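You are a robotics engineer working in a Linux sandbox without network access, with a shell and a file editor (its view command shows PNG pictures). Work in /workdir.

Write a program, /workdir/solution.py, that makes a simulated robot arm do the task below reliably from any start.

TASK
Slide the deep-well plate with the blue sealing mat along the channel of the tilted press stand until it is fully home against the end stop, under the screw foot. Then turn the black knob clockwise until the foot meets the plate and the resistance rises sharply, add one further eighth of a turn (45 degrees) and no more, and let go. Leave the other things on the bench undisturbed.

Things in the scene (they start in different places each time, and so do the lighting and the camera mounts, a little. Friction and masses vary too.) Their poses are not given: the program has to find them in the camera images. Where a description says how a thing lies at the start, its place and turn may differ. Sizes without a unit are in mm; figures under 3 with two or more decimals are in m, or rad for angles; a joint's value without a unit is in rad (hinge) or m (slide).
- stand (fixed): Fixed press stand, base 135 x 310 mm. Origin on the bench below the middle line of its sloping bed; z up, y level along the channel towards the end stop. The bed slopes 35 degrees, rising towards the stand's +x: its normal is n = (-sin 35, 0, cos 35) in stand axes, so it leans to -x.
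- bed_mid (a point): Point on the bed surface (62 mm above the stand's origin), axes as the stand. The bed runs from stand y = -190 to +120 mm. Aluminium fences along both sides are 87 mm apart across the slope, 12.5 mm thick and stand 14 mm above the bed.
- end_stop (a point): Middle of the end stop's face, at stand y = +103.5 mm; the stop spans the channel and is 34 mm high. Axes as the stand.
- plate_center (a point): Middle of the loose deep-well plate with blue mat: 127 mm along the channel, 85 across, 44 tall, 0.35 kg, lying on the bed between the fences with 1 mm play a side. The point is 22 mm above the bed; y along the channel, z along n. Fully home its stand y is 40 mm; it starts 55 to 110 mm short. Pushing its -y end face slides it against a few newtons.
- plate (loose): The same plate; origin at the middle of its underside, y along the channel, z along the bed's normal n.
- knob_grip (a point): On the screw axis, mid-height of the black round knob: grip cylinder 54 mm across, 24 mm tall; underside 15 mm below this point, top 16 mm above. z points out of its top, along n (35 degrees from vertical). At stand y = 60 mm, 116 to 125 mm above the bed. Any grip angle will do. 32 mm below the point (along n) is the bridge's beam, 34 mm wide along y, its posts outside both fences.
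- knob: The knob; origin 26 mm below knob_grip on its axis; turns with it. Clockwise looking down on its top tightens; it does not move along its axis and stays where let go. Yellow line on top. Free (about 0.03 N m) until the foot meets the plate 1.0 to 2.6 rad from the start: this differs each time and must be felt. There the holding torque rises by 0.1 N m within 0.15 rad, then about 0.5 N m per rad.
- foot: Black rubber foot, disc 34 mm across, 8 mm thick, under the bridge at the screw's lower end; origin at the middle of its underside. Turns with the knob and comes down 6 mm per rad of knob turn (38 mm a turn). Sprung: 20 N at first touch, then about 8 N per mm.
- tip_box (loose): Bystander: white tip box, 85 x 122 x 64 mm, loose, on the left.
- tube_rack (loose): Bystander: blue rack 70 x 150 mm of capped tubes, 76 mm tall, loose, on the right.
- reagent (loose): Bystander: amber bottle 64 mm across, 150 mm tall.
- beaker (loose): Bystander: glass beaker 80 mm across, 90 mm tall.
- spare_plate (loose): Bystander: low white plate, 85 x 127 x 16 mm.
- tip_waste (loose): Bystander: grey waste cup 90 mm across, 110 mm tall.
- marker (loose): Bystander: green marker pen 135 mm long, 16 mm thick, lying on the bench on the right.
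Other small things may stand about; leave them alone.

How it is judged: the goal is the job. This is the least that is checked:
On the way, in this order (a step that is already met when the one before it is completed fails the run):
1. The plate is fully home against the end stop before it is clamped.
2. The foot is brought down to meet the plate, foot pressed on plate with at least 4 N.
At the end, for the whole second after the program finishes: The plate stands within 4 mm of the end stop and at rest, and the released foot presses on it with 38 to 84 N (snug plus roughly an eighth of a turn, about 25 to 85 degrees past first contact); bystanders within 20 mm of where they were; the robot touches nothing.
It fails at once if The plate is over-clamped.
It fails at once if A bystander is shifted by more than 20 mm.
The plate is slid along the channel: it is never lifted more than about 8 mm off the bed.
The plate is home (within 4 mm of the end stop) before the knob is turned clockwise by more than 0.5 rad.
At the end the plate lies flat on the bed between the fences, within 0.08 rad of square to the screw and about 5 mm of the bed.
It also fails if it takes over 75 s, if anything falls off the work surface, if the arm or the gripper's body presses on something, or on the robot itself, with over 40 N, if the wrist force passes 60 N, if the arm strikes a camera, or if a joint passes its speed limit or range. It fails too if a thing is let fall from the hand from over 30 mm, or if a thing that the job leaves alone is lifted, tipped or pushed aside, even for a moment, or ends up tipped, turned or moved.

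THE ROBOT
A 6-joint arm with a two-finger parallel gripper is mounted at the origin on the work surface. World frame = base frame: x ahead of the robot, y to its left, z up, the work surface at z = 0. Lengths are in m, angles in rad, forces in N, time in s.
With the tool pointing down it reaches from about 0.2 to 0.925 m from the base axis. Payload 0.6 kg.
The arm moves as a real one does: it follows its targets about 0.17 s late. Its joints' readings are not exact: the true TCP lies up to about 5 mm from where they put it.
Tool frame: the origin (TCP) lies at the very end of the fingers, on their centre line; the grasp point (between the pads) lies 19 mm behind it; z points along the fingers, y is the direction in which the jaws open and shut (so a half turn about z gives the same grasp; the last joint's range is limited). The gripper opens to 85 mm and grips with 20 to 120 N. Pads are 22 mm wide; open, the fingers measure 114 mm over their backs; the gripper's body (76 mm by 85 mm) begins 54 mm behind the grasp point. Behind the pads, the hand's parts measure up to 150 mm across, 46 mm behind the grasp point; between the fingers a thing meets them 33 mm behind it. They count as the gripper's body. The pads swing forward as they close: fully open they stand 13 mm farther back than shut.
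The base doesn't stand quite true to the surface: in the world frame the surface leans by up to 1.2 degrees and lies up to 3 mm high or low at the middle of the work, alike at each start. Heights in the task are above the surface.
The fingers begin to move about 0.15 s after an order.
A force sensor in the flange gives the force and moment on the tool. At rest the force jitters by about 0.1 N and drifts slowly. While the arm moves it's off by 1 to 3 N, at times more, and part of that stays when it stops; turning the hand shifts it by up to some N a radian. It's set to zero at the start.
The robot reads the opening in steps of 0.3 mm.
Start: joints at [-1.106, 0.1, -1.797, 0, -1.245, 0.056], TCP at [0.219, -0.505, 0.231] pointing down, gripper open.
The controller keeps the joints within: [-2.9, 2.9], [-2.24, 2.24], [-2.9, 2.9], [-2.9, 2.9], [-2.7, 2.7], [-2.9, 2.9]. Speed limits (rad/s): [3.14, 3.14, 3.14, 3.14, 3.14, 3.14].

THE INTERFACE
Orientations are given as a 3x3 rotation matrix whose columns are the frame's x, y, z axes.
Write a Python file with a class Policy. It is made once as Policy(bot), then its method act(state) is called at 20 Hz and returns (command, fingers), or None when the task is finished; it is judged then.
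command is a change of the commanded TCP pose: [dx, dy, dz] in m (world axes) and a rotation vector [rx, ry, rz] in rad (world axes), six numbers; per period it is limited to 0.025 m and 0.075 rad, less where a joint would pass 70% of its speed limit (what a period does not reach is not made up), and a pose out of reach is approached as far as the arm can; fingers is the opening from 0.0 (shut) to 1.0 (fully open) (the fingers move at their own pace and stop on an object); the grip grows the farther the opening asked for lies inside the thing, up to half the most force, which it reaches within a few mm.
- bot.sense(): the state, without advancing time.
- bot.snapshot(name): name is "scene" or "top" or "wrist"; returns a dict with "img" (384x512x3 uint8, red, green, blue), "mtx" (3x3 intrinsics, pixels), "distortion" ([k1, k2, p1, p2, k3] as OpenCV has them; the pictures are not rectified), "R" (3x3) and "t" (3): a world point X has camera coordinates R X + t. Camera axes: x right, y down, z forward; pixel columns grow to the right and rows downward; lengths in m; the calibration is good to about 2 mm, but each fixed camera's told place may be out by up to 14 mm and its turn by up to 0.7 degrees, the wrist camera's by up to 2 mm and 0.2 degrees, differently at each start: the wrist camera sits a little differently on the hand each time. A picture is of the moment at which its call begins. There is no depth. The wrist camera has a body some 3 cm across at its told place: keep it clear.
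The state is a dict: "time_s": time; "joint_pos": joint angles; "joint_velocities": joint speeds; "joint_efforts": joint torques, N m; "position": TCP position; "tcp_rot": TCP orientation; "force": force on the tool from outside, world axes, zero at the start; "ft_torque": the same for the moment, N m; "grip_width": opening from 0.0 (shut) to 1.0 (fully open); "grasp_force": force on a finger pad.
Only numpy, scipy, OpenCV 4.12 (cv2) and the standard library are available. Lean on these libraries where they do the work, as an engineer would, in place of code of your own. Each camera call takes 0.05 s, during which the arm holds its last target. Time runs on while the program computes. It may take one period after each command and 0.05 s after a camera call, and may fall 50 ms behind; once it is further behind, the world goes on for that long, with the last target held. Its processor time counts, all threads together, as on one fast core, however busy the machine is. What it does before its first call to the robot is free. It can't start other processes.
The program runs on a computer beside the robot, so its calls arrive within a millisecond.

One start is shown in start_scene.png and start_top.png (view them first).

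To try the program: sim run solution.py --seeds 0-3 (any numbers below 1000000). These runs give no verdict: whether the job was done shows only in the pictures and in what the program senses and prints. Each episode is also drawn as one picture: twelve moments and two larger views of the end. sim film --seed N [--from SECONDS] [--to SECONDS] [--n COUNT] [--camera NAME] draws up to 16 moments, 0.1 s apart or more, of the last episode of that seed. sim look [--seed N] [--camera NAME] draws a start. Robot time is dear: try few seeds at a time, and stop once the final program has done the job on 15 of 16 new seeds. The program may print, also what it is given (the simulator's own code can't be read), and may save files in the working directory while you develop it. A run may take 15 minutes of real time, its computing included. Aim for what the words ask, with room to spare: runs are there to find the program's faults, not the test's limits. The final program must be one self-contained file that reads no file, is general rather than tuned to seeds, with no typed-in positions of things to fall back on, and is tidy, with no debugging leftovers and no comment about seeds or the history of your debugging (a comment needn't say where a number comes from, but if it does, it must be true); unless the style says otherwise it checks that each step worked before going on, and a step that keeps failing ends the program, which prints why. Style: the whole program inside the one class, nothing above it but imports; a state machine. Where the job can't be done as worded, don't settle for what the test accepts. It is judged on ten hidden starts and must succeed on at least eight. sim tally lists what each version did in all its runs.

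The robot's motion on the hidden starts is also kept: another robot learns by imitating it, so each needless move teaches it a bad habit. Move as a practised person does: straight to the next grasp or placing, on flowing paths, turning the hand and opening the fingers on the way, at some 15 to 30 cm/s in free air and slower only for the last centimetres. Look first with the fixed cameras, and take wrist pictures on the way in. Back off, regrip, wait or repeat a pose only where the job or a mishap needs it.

```bash
cd /workdir; ls -la; sim --help; python3 -V; nproc
```

View /workdir/start_scene.png

View /workdir/start_top.png

```text
total 520
drwxr-xr-x  3 agent agent   4096 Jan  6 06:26 .
drwxr-xr-x 23 root  root    4096 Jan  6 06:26 ..
drwxr-xr-x  2 agent agent   4096 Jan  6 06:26 pics
-rw-r--r--  1 agent agent 285748 Jan  1  1970 start_scene.png
-rw-r--r--  1 agent agent 230078 Jan  1  1970 start_top.png
usage: sim [-h] {run,look,film,tally} ...

positional arguments:
  {run,look,film,tally}

options:
  -h, --help            show this help message and exit
Python 3.13.15
4
```

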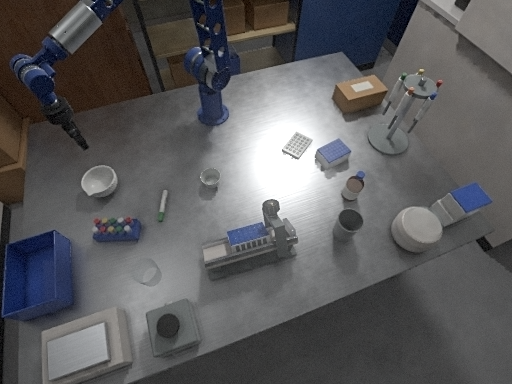

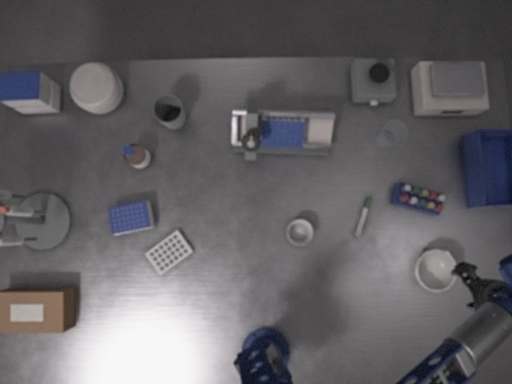

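```bash
cd /workdir; for c in run look film tally; do sim $c --help; done; ls pics; sim look --seed 1; sim look --seed 2 --camera top; sim look --seed 2 --camera wrist; ls pics; python3 -c "import cv2,scipy,numpy;print(cv2.__version__,scipy.__version__,numpy.__version__)"; pip list 2>/dev/null
```

```text
usage: sim run [-h] [--seeds SEEDS] [--film] program

positional arguments:
  program

options:
  -h, --help     show this help message and exit
  --seeds SEEDS
  --film
usage: sim look [-h] [--seed SEED] [--camera CAMERA]

options:
  -h, --help       show this help message and exit
  --seed SEED
  --camera CAMERA
usage: sim film [-h] [--seed SEED] [--from START] [--to STOP] [--n N]
                [--camera CAMERA]

options:
  -h, --help       show this help message and exit
  --seed SEED
  --from START
  --to STOP
  --n N
  --camera CAMERA
usage: sim tally [-h] [program]

positional arguments:
  program

options:
  -h, --help  show this help message and exit
picture: /workdir/pics/look_1.png
picture: /workdir/pics/look_2.png
picture: /workdir/pics/look_3.png
look_1.png
look_2.png
look_3.png
4.12.0 1.16.1 2.3.5
```

View /workdir/pics/look_1.png

View /workdir/pics/look_2.png

View /workdir/pics/look_3.png

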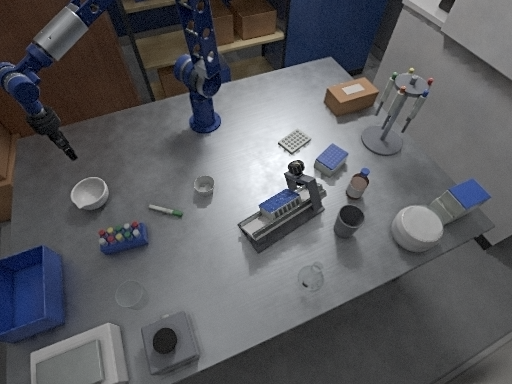

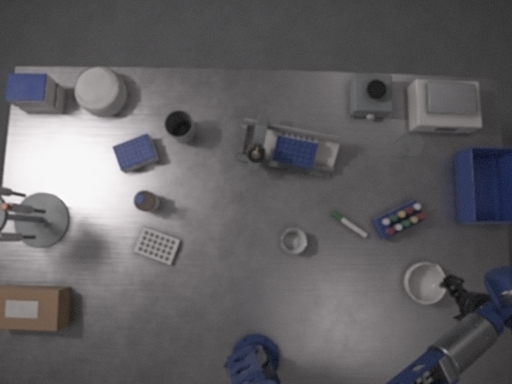

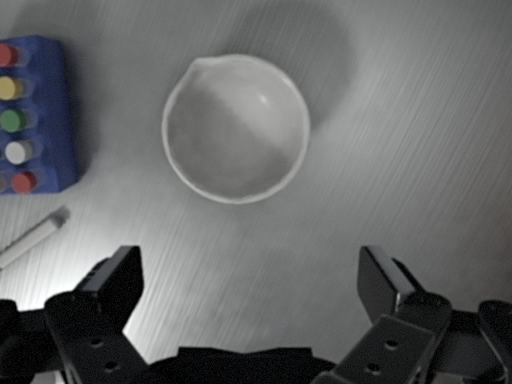

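```bash
cd /workdir; mkdir -p data; cat > probe.py <<'E'
import numpy as np, pickle, time, os
class Policy:
    def __init__(s, bot):
        s.bot=bot
    def act(s, st):
        d={n:s.bot.snapshot(n) for n in ("scene","top","wrist")}
        d['st']=st
        k=len([f for f in os.listdir('/workdir/data') if f.startswith('start')])
        pickle.dump(d,open(f'/workdir/data/start{k}.pkl','wb'))
        np.set_printoptions(precision=4,suppress=True,linewidth=150)
        print(k)
        for n in ("scene","top","wrist"):
            c=d[n]; print(n, -np.array(c['R']).T@c['t'], np.array(c['R']).ravel(), np.array(c['mtx']).ravel(), c['distortion'])
        print(st)
        return None
E
time sim run probe.py --seeds 0-0; ls data
```

```text
seed 0: ran (1.45 s)
  peaks (forces smoothed over 0.04 s; joint_speed as a share of its limit): {'wrist_N': 0.02, 'joint_speed': 0.0}
  printed:
    0
    scene [ 0.9944 -0.1724  0.9779] [ 0.3464  0.9379  0.017   0.8044 -0.2877 -0.5198 -0.4826  0.1938 -0.8541] [281.3534   0.     253.4695   0.     281.3534 191.444    0.       0.       1.    ] [-0.0431  0.      0.      0.      0.    ]
    top [0.3832 0.0008 1.2558] [-0.013  -0.9999 -0.0061 -0.9914  0.0137 -0.1299  0.13    0.0044 -0.9915] [392.9338   0.     256.1087   0.     392.9338 186.9639   0.       0.       1.    ] [-0.0673  0.      0.      0.      0.    ]
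    wrist [ 0.2405 -0.5653  0.374 ] [-0.9173 -0.3981  0.0004 -0.3845  0.8862  0.2587 -0.1033  0.2372 -0.966 ] [364.0109   0.     257.047    0.     364.0109 188.4451   0.       0.       1.    ] [-0.1189  0.      0.      0.      0.    ]
    {'time_s': 0.0, 'joint_pos': array([-1.1056,  0.0998, -1.7971,  0.0001, -1.2448,  0.0564]), 'joint_velocities': array([ 0.0012, -0.0007, -0.0021, -0.0006, -0.0013,  0.0002]), 'joint_efforts': array([ -0.1845, -18.895 ,  14.8116,  -0.4967,   0.0111,   0.0066]), 'position': array([ 0.2187, -0.5046,  0.2313]), 'tcp_rot': array([[ 0.3975, -0.9176,  0.    ],
           [-0.9176, -0.3975,  0.0001],
           [-0.0001, -0.0001, -1.    ]]), 'force': array([0., 0., 0.]), 'ft_torque': array([-0.0001, -0.0009,  0.0005]), 'grasp_force': 0.0, 'grip_width': 0.9999765807962527}
1 run
start0.pkl

real	0m12.829s
user	0m0.062s
sys	0m0.041s
```

```bash
cd /workdir; time sim run probe.py --seeds 1-9 | grep -E "scene|top|wrist \[" | cut -c1-220; cat > view.py <<'E'
import pickle,cv2,numpy as np
ims=[]
for k in range(10):
    d=pickle.load(open(f'data/start{k}.pkl','rb'))
    a=cv2.resize(d['top']['img'][70:230,180:380],None,fx=2,fy=2,interpolation=cv2.INTER_CUBIC)
    b=cv2.resize(d['scene']['img'][140:300,160:360],None,fx=2,fy=2,interpolation=cv2.INTER_CUBIC)
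    ims.append(np.hstack([a,b]))
cv2.imwrite('pics/m.png',np.vstack([np.hstack(ims[i:i+2]) for i in range(0,10,2)])[...,::-1])
E
python3 view.py
```

View /workdir/pics/m.png

```text
    scene [ 1.0011 -0.1912  0.9317] [ 0.3887  0.9212  0.0202  0.7795 -0.317  -0.5403 -0.4913  0.2258 -0.8412] [281.3534   0.     253.4695   0.     281.3534 191.444    0.       0.       1.    ] [-0.0431  0.      0.      0
    top [0.3557 0.0143 1.2704] [-0.0196 -0.9997 -0.0161 -0.99    0.0217 -0.1395  0.1398  0.0132 -0.9901] [392.9338   0.     256.1087   0.     392.9338 186.9639   0.       0.       1.    ] [-0.0673  0.      0.      0.    
    wrist [ 0.2405 -0.5653  0.374 ] [-0.9173 -0.3981  0.0004 -0.3845  0.8862  0.2587 -0.1033  0.2372 -0.966 ] [364.0109   0.     257.047    0.     364.0109 188.4451   0.       0.       1.    ] [-0.1189  0.      0.      0
    scene [ 1.0114 -0.1597  0.9559] [ 0.3295  0.9441  0.0052  0.8077 -0.2791 -0.5193 -0.4888  0.1753 -0.8546] [281.3534   0.     253.4695   0.     281.3534 191.444    0.       0.       1.    ] [-0.0431  0.      0.      0
    top [0.374  0.0273 1.2849] [ 0.013  -0.9998  0.0174 -0.9903 -0.0153 -0.1383  0.1386 -0.0155 -0.9902] [392.9338   0.     256.1087   0.     392.9338 186.9639   0.       0.       1.    ] [-0.0673  0.      0.      0.    
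    wrist [ 0.2405 -0.5653  0.374 ] [-0.9173 -0.3981  0.0004 -0.3845  0.8862  0.2587 -0.1033  0.2372 -0.966 ] [364.0109   0.     257.047    0.     364.0109 188.4451   0.       0.       1.    ] [-0.1189  0.      0.      0
    scene [ 1.0132 -0.1733  0.9577] [ 0.3436  0.9391  0.0042  0.8039 -0.2918 -0.5183 -0.4855  0.1814 -0.8552] [281.3534   0.     253.4695   0.     281.3534 191.444    0.       0.       1.    ] [-0.0431  0.      0.      0
    top [0.3861 0.011  1.2841] [ 0.0237 -0.9997 -0.0105 -0.9942 -0.0225 -0.1052  0.1049  0.013  -0.9944] [392.9338   0.     256.1087   0.     392.9338 186.9639   0.       0.       1.    ] [-0.0673  0.      0.      0.    
    wrist [ 0.2405 -0.5653  0.374 ] [-0.9173 -0.3981  0.0004 -0.3845  0.8862  0.2587 -0.1033  0.2372 -0.966 ] [364.0109   0.     257.047    0.     364.0109 188.4451   0.       0.       1.    ] [-0.1189  0.      0.      0
    scene [ 1.0098 -0.1507  0.9643] [ 0.3403  0.9403  0.0024  0.7882 -0.2839 -0.5461 -0.5128  0.1877 -0.8377] [281.3534   0.     253.4695   0.     281.3534 191.444    0.       0.       1.    ] [-0.0431  0.      0.      0
    top [0.3584 0.     1.2702] [ 0.0068 -0.9997 -0.0227 -0.9899 -0.0035 -0.142   0.1418  0.0234 -0.9896] [392.9338   0.     256.1087   0.     392.9338 186.9639   0.       0.       1.    ] [-0.0673  0.      0.      0.    
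    wrist [ 0.2405 -0.5653  0.374 ] [-0.9173 -0.3981  0.0004 -0.3845  0.8862  0.2587 -0.1033  0.2372 -0.966 ] [364.0109   0.     257.047    0.     364.0109 188.4451   0.       0.       1.    ] [-0.1189  0.      0.      0
    scene [ 1.0047 -0.1795  0.9604] [ 0.3479  0.9374  0.016   0.8041 -0.2896 -0.5192 -0.482   0.1935 -0.8545] [281.3534   0.     253.4695   0.     281.3534 191.444    0.       0.       1.    ] [-0.0431  0.      0.      0
    top [0.3699 0.0236 1.2605] [-0.0216 -0.9997  0.0096 -0.9916  0.0202 -0.1274  0.1272 -0.0123 -0.9918] [392.9338   0.     256.1087   0.     392.9338 186.9639   0.       0.       1.    ] [-0.0673  0.      0.      0.    
    wrist [ 0.2405 -0.5653  0.374 ] [-0.9173 -0.3981  0.0004 -0.3845  0.8862  0.2587 -0.1033  0.2372 -0.966 ] [364.0109   0.     257.047    0.     364.0109 188.4451   0.       0.       1.    ] [-0.1189  0.      0.      0
    scene [ 0.998  -0.1714  0.9693] [ 0.3678  0.9298  0.0148  0.7966 -0.3069 -0.5207 -0.4796  0.2033 -0.8536] [281.3534   0.     253.4695   0.     281.3534 191.444    0.       0.       1.    ] [-0.0431  0.      0.      0
    top [ 0.3935 -0.0005  1.2687] [ 0.0158 -0.9999 -0.     -0.993  -0.0157 -0.1173  0.1173  0.0019 -0.9931] [392.9338   0.     256.1087   0.     392.9338 186.9639   0.       0.       1.    ] [-0.0673  0.      0.      0. 
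    wrist [ 0.2405 -0.5653  0.374 ] [-0.9173 -0.3981  0.0004 -0.3845  0.8862  0.2587 -0.1033  0.2372 -0.966 ] [364.0109   0.     257.047    0.     364.0109 188.4451   0.       0.       1.    ] [-0.1189  0.      0.      0
    scene [ 0.9869 -0.1827  0.9336] [ 0.3897  0.9209 -0.0038  0.7822 -0.3331 -0.5265 -0.4861  0.2021 -0.8502] [281.3534   0.     253.4695   0.     281.3534 191.444    0.       0.       1.    ] [-0.0431  0.      0.      0
    top [0.3506 0.0007 1.2563] [ 0.0335 -0.9992 -0.0196 -0.9881 -0.0302 -0.1505  0.1498  0.0245 -0.9884] [392.9338   0.     256.1087   0.     392.9338 186.9639   0.       0.       1.    ] [-0.0673  0.      0.      0.    
    wrist [ 0.2405 -0.5653  0.374 ] [-0.9173 -0.3981  0.0004 -0.3845  0.8862  0.2587 -0.1033  0.2372 -0.966 ] [364.0109   0.     257.047    0.     364.0109 188.4451   0.       0.       1.    ] [-0.1189  0.      0.      0
    scene [ 1.0327 -0.1681  0.9335] [ 0.3215  0.9469 -0.0035  0.7881 -0.2696 -0.5533 -0.5248  0.1752 -0.833 ] [281.3534   0.     253.4695   0.     281.3534 191.444    0.       0.       1.    ] [-0.0431  0.      0.      0
    top [0.3916 0.0163 1.2733] [ 0.02   -0.9996  0.0212 -0.9931 -0.0223 -0.1153  0.1157 -0.0188 -0.9931] [392.9338   0.     256.1087   0.     392.9338 186.9639   0.       0.       1.    ] [-0.0673  0.      0.      0.    
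    wrist [ 0.2405 -0.5653  0.374 ] [-0.9173 -0.3981  0.0004 -0.3845  0.8862  0.2587 -0.1033  0.2372 -0.966 ] [364.0109   0.     257.047    0.     364.0109 188.4451   0.       0.       1.    ] [-0.1189  0.      0.      0
    scene [ 0.9973 -0.1608  0.9469] [ 0.353   0.9354  0.0208  0.7981 -0.2895 -0.5284 -0.4882  0.2031 -0.8488] [281.3534   0.     253.4695   0.     281.3534 191.444    0.       0.       1.    ] [-0.0431  0.      0.      0
    top [0.3752 0.0154 1.2792] [-0.0301 -0.9995 -0.0054 -0.9894  0.0306 -0.1423  0.1424  0.0011 -0.9898] [392.9338   0.     256.1087   0.     392.9338 186.9639   0.       0.       1.    ] [-0.0673  0.      0.      0.    
    wrist [ 0.2405 -0.5653  0.374 ] [-0.9173 -0.3981  0.0004 -0.3845  0.8862  0.2587 -0.1033  0.2372 -0.966 ] [364.0109   0.     257.047    0.     364.0109 188.4451   0.       0.       1.    ] [-0.1189  0.      0.      0

real	0m28.201s
user	0m0.062s
sys	0m0.048s
```

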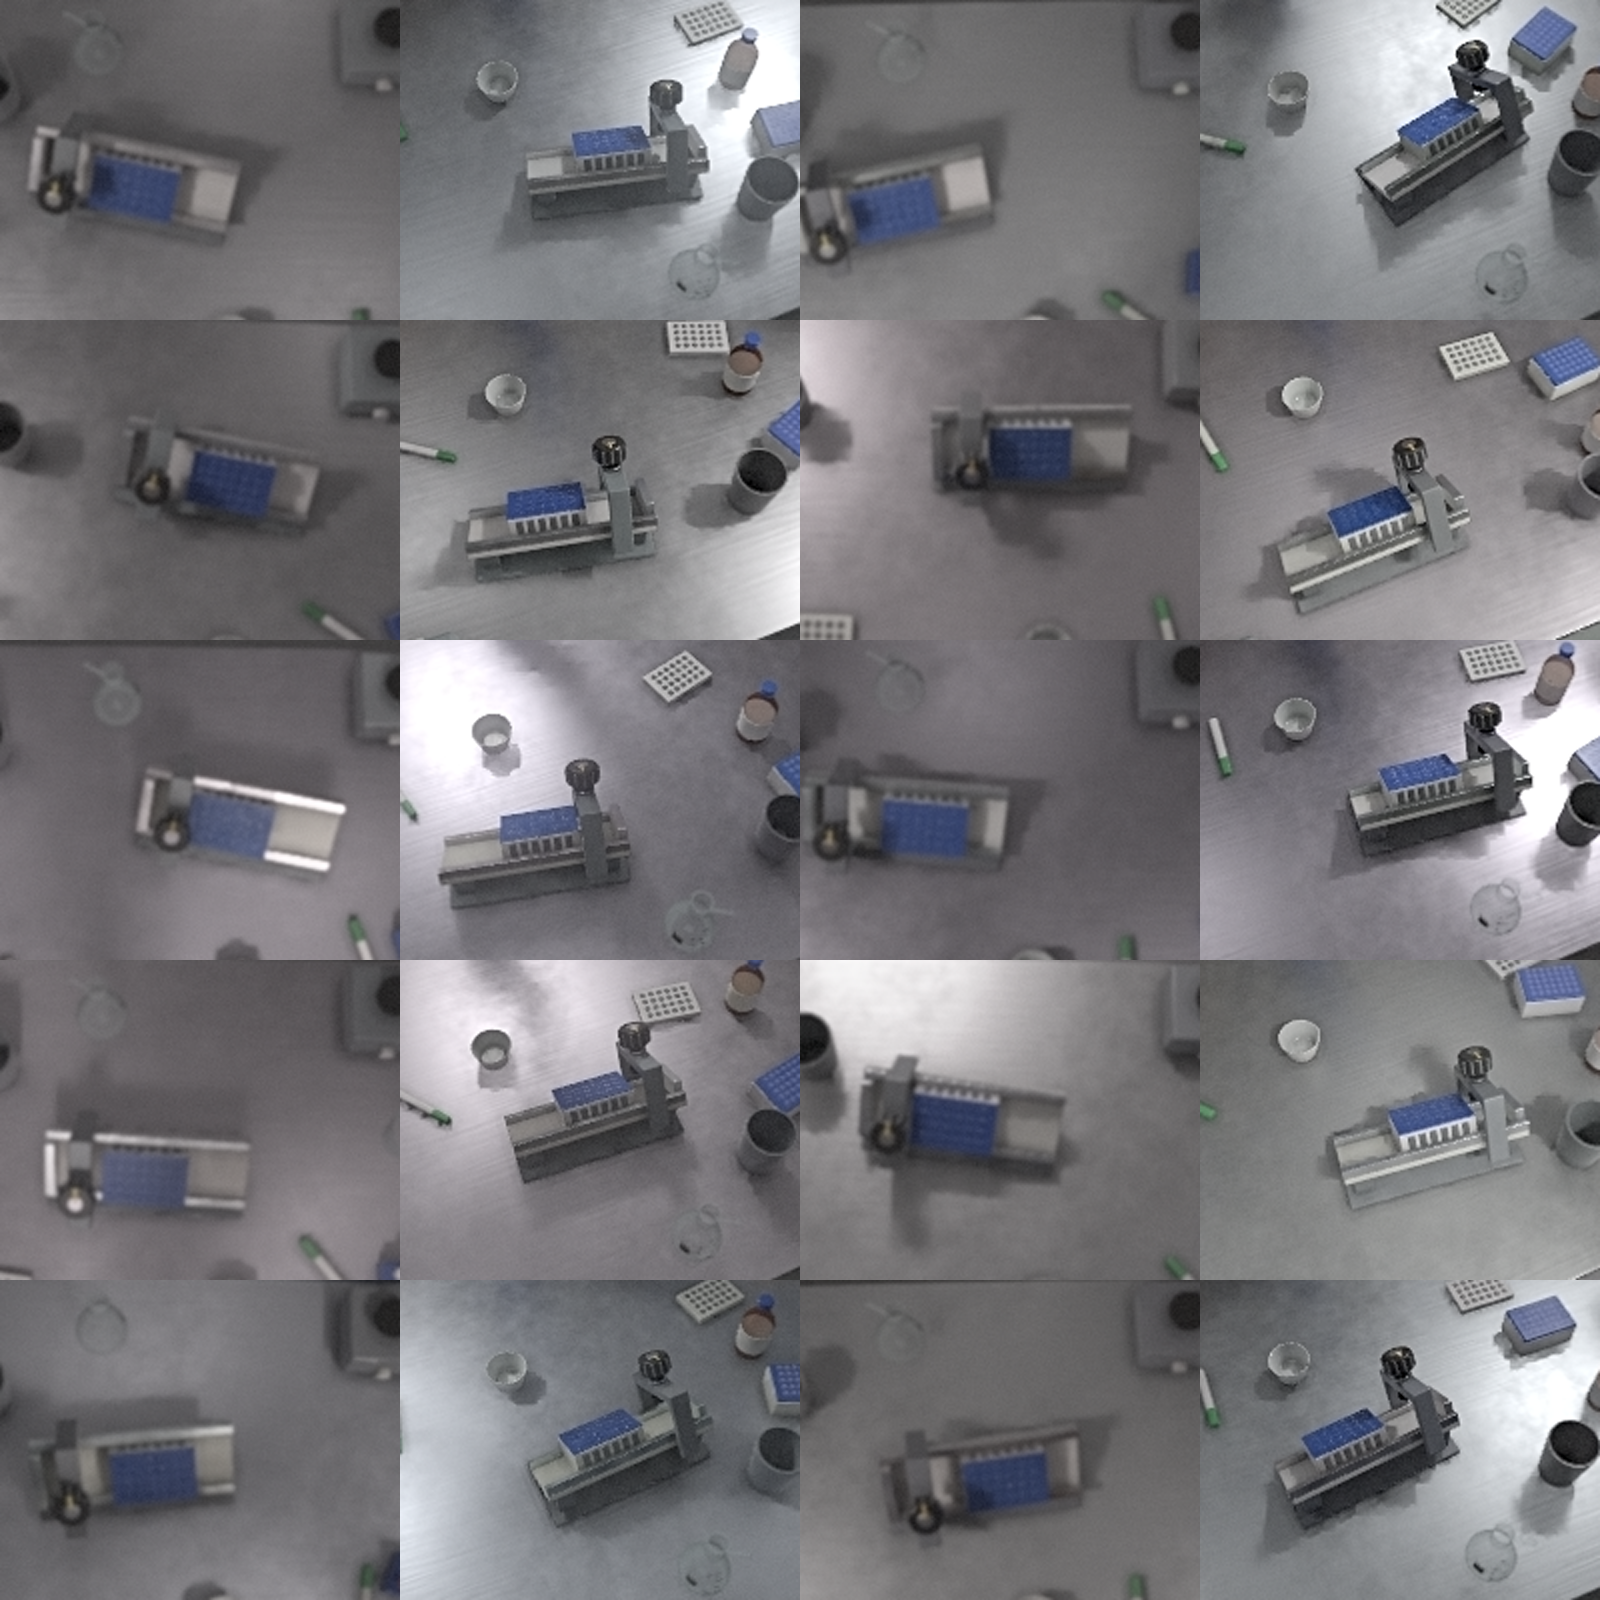

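```bash
cd /workdir; cat > view.py <<'E'
import pickle,cv2,numpy as np
ims=[]
for k in (0,4,6,7):
    d=pickle.load(open(f'data/start{k}.pkl','rb'))
    row=[]
    for n in ('top','scene'):
        f=cv2.GaussianBlur(d[n]['img'].astype(np.float32),(0,0),0.7)
        b=(f[...,2]-f[...,0])/(f[...,2]+f[...,0]+20)
        row.append(cv2.applyColorMap(np.clip(b*500,0,255).astype(np.uint8),cv2.COLORMAP_JET))
    ims.append(np.hstack(row))
cv2.imwrite('pics/m.png',np.vstack([np.hstack(ims[i:i+2]) for i in range(0,4,2)]))
d=pickle.load(open(f'data/start7.pkl','rb'))
cv2.imwrite('pics/m2.png',cv2.resize(d['scene']['img'][150:280,210:360,::-1],None,fx=7,fy=7,interpolation=cv2.INTER_CUBIC))
E
python3 view.py
```

View /workdir/pics/m.png

View /workdir/pics/m2.png

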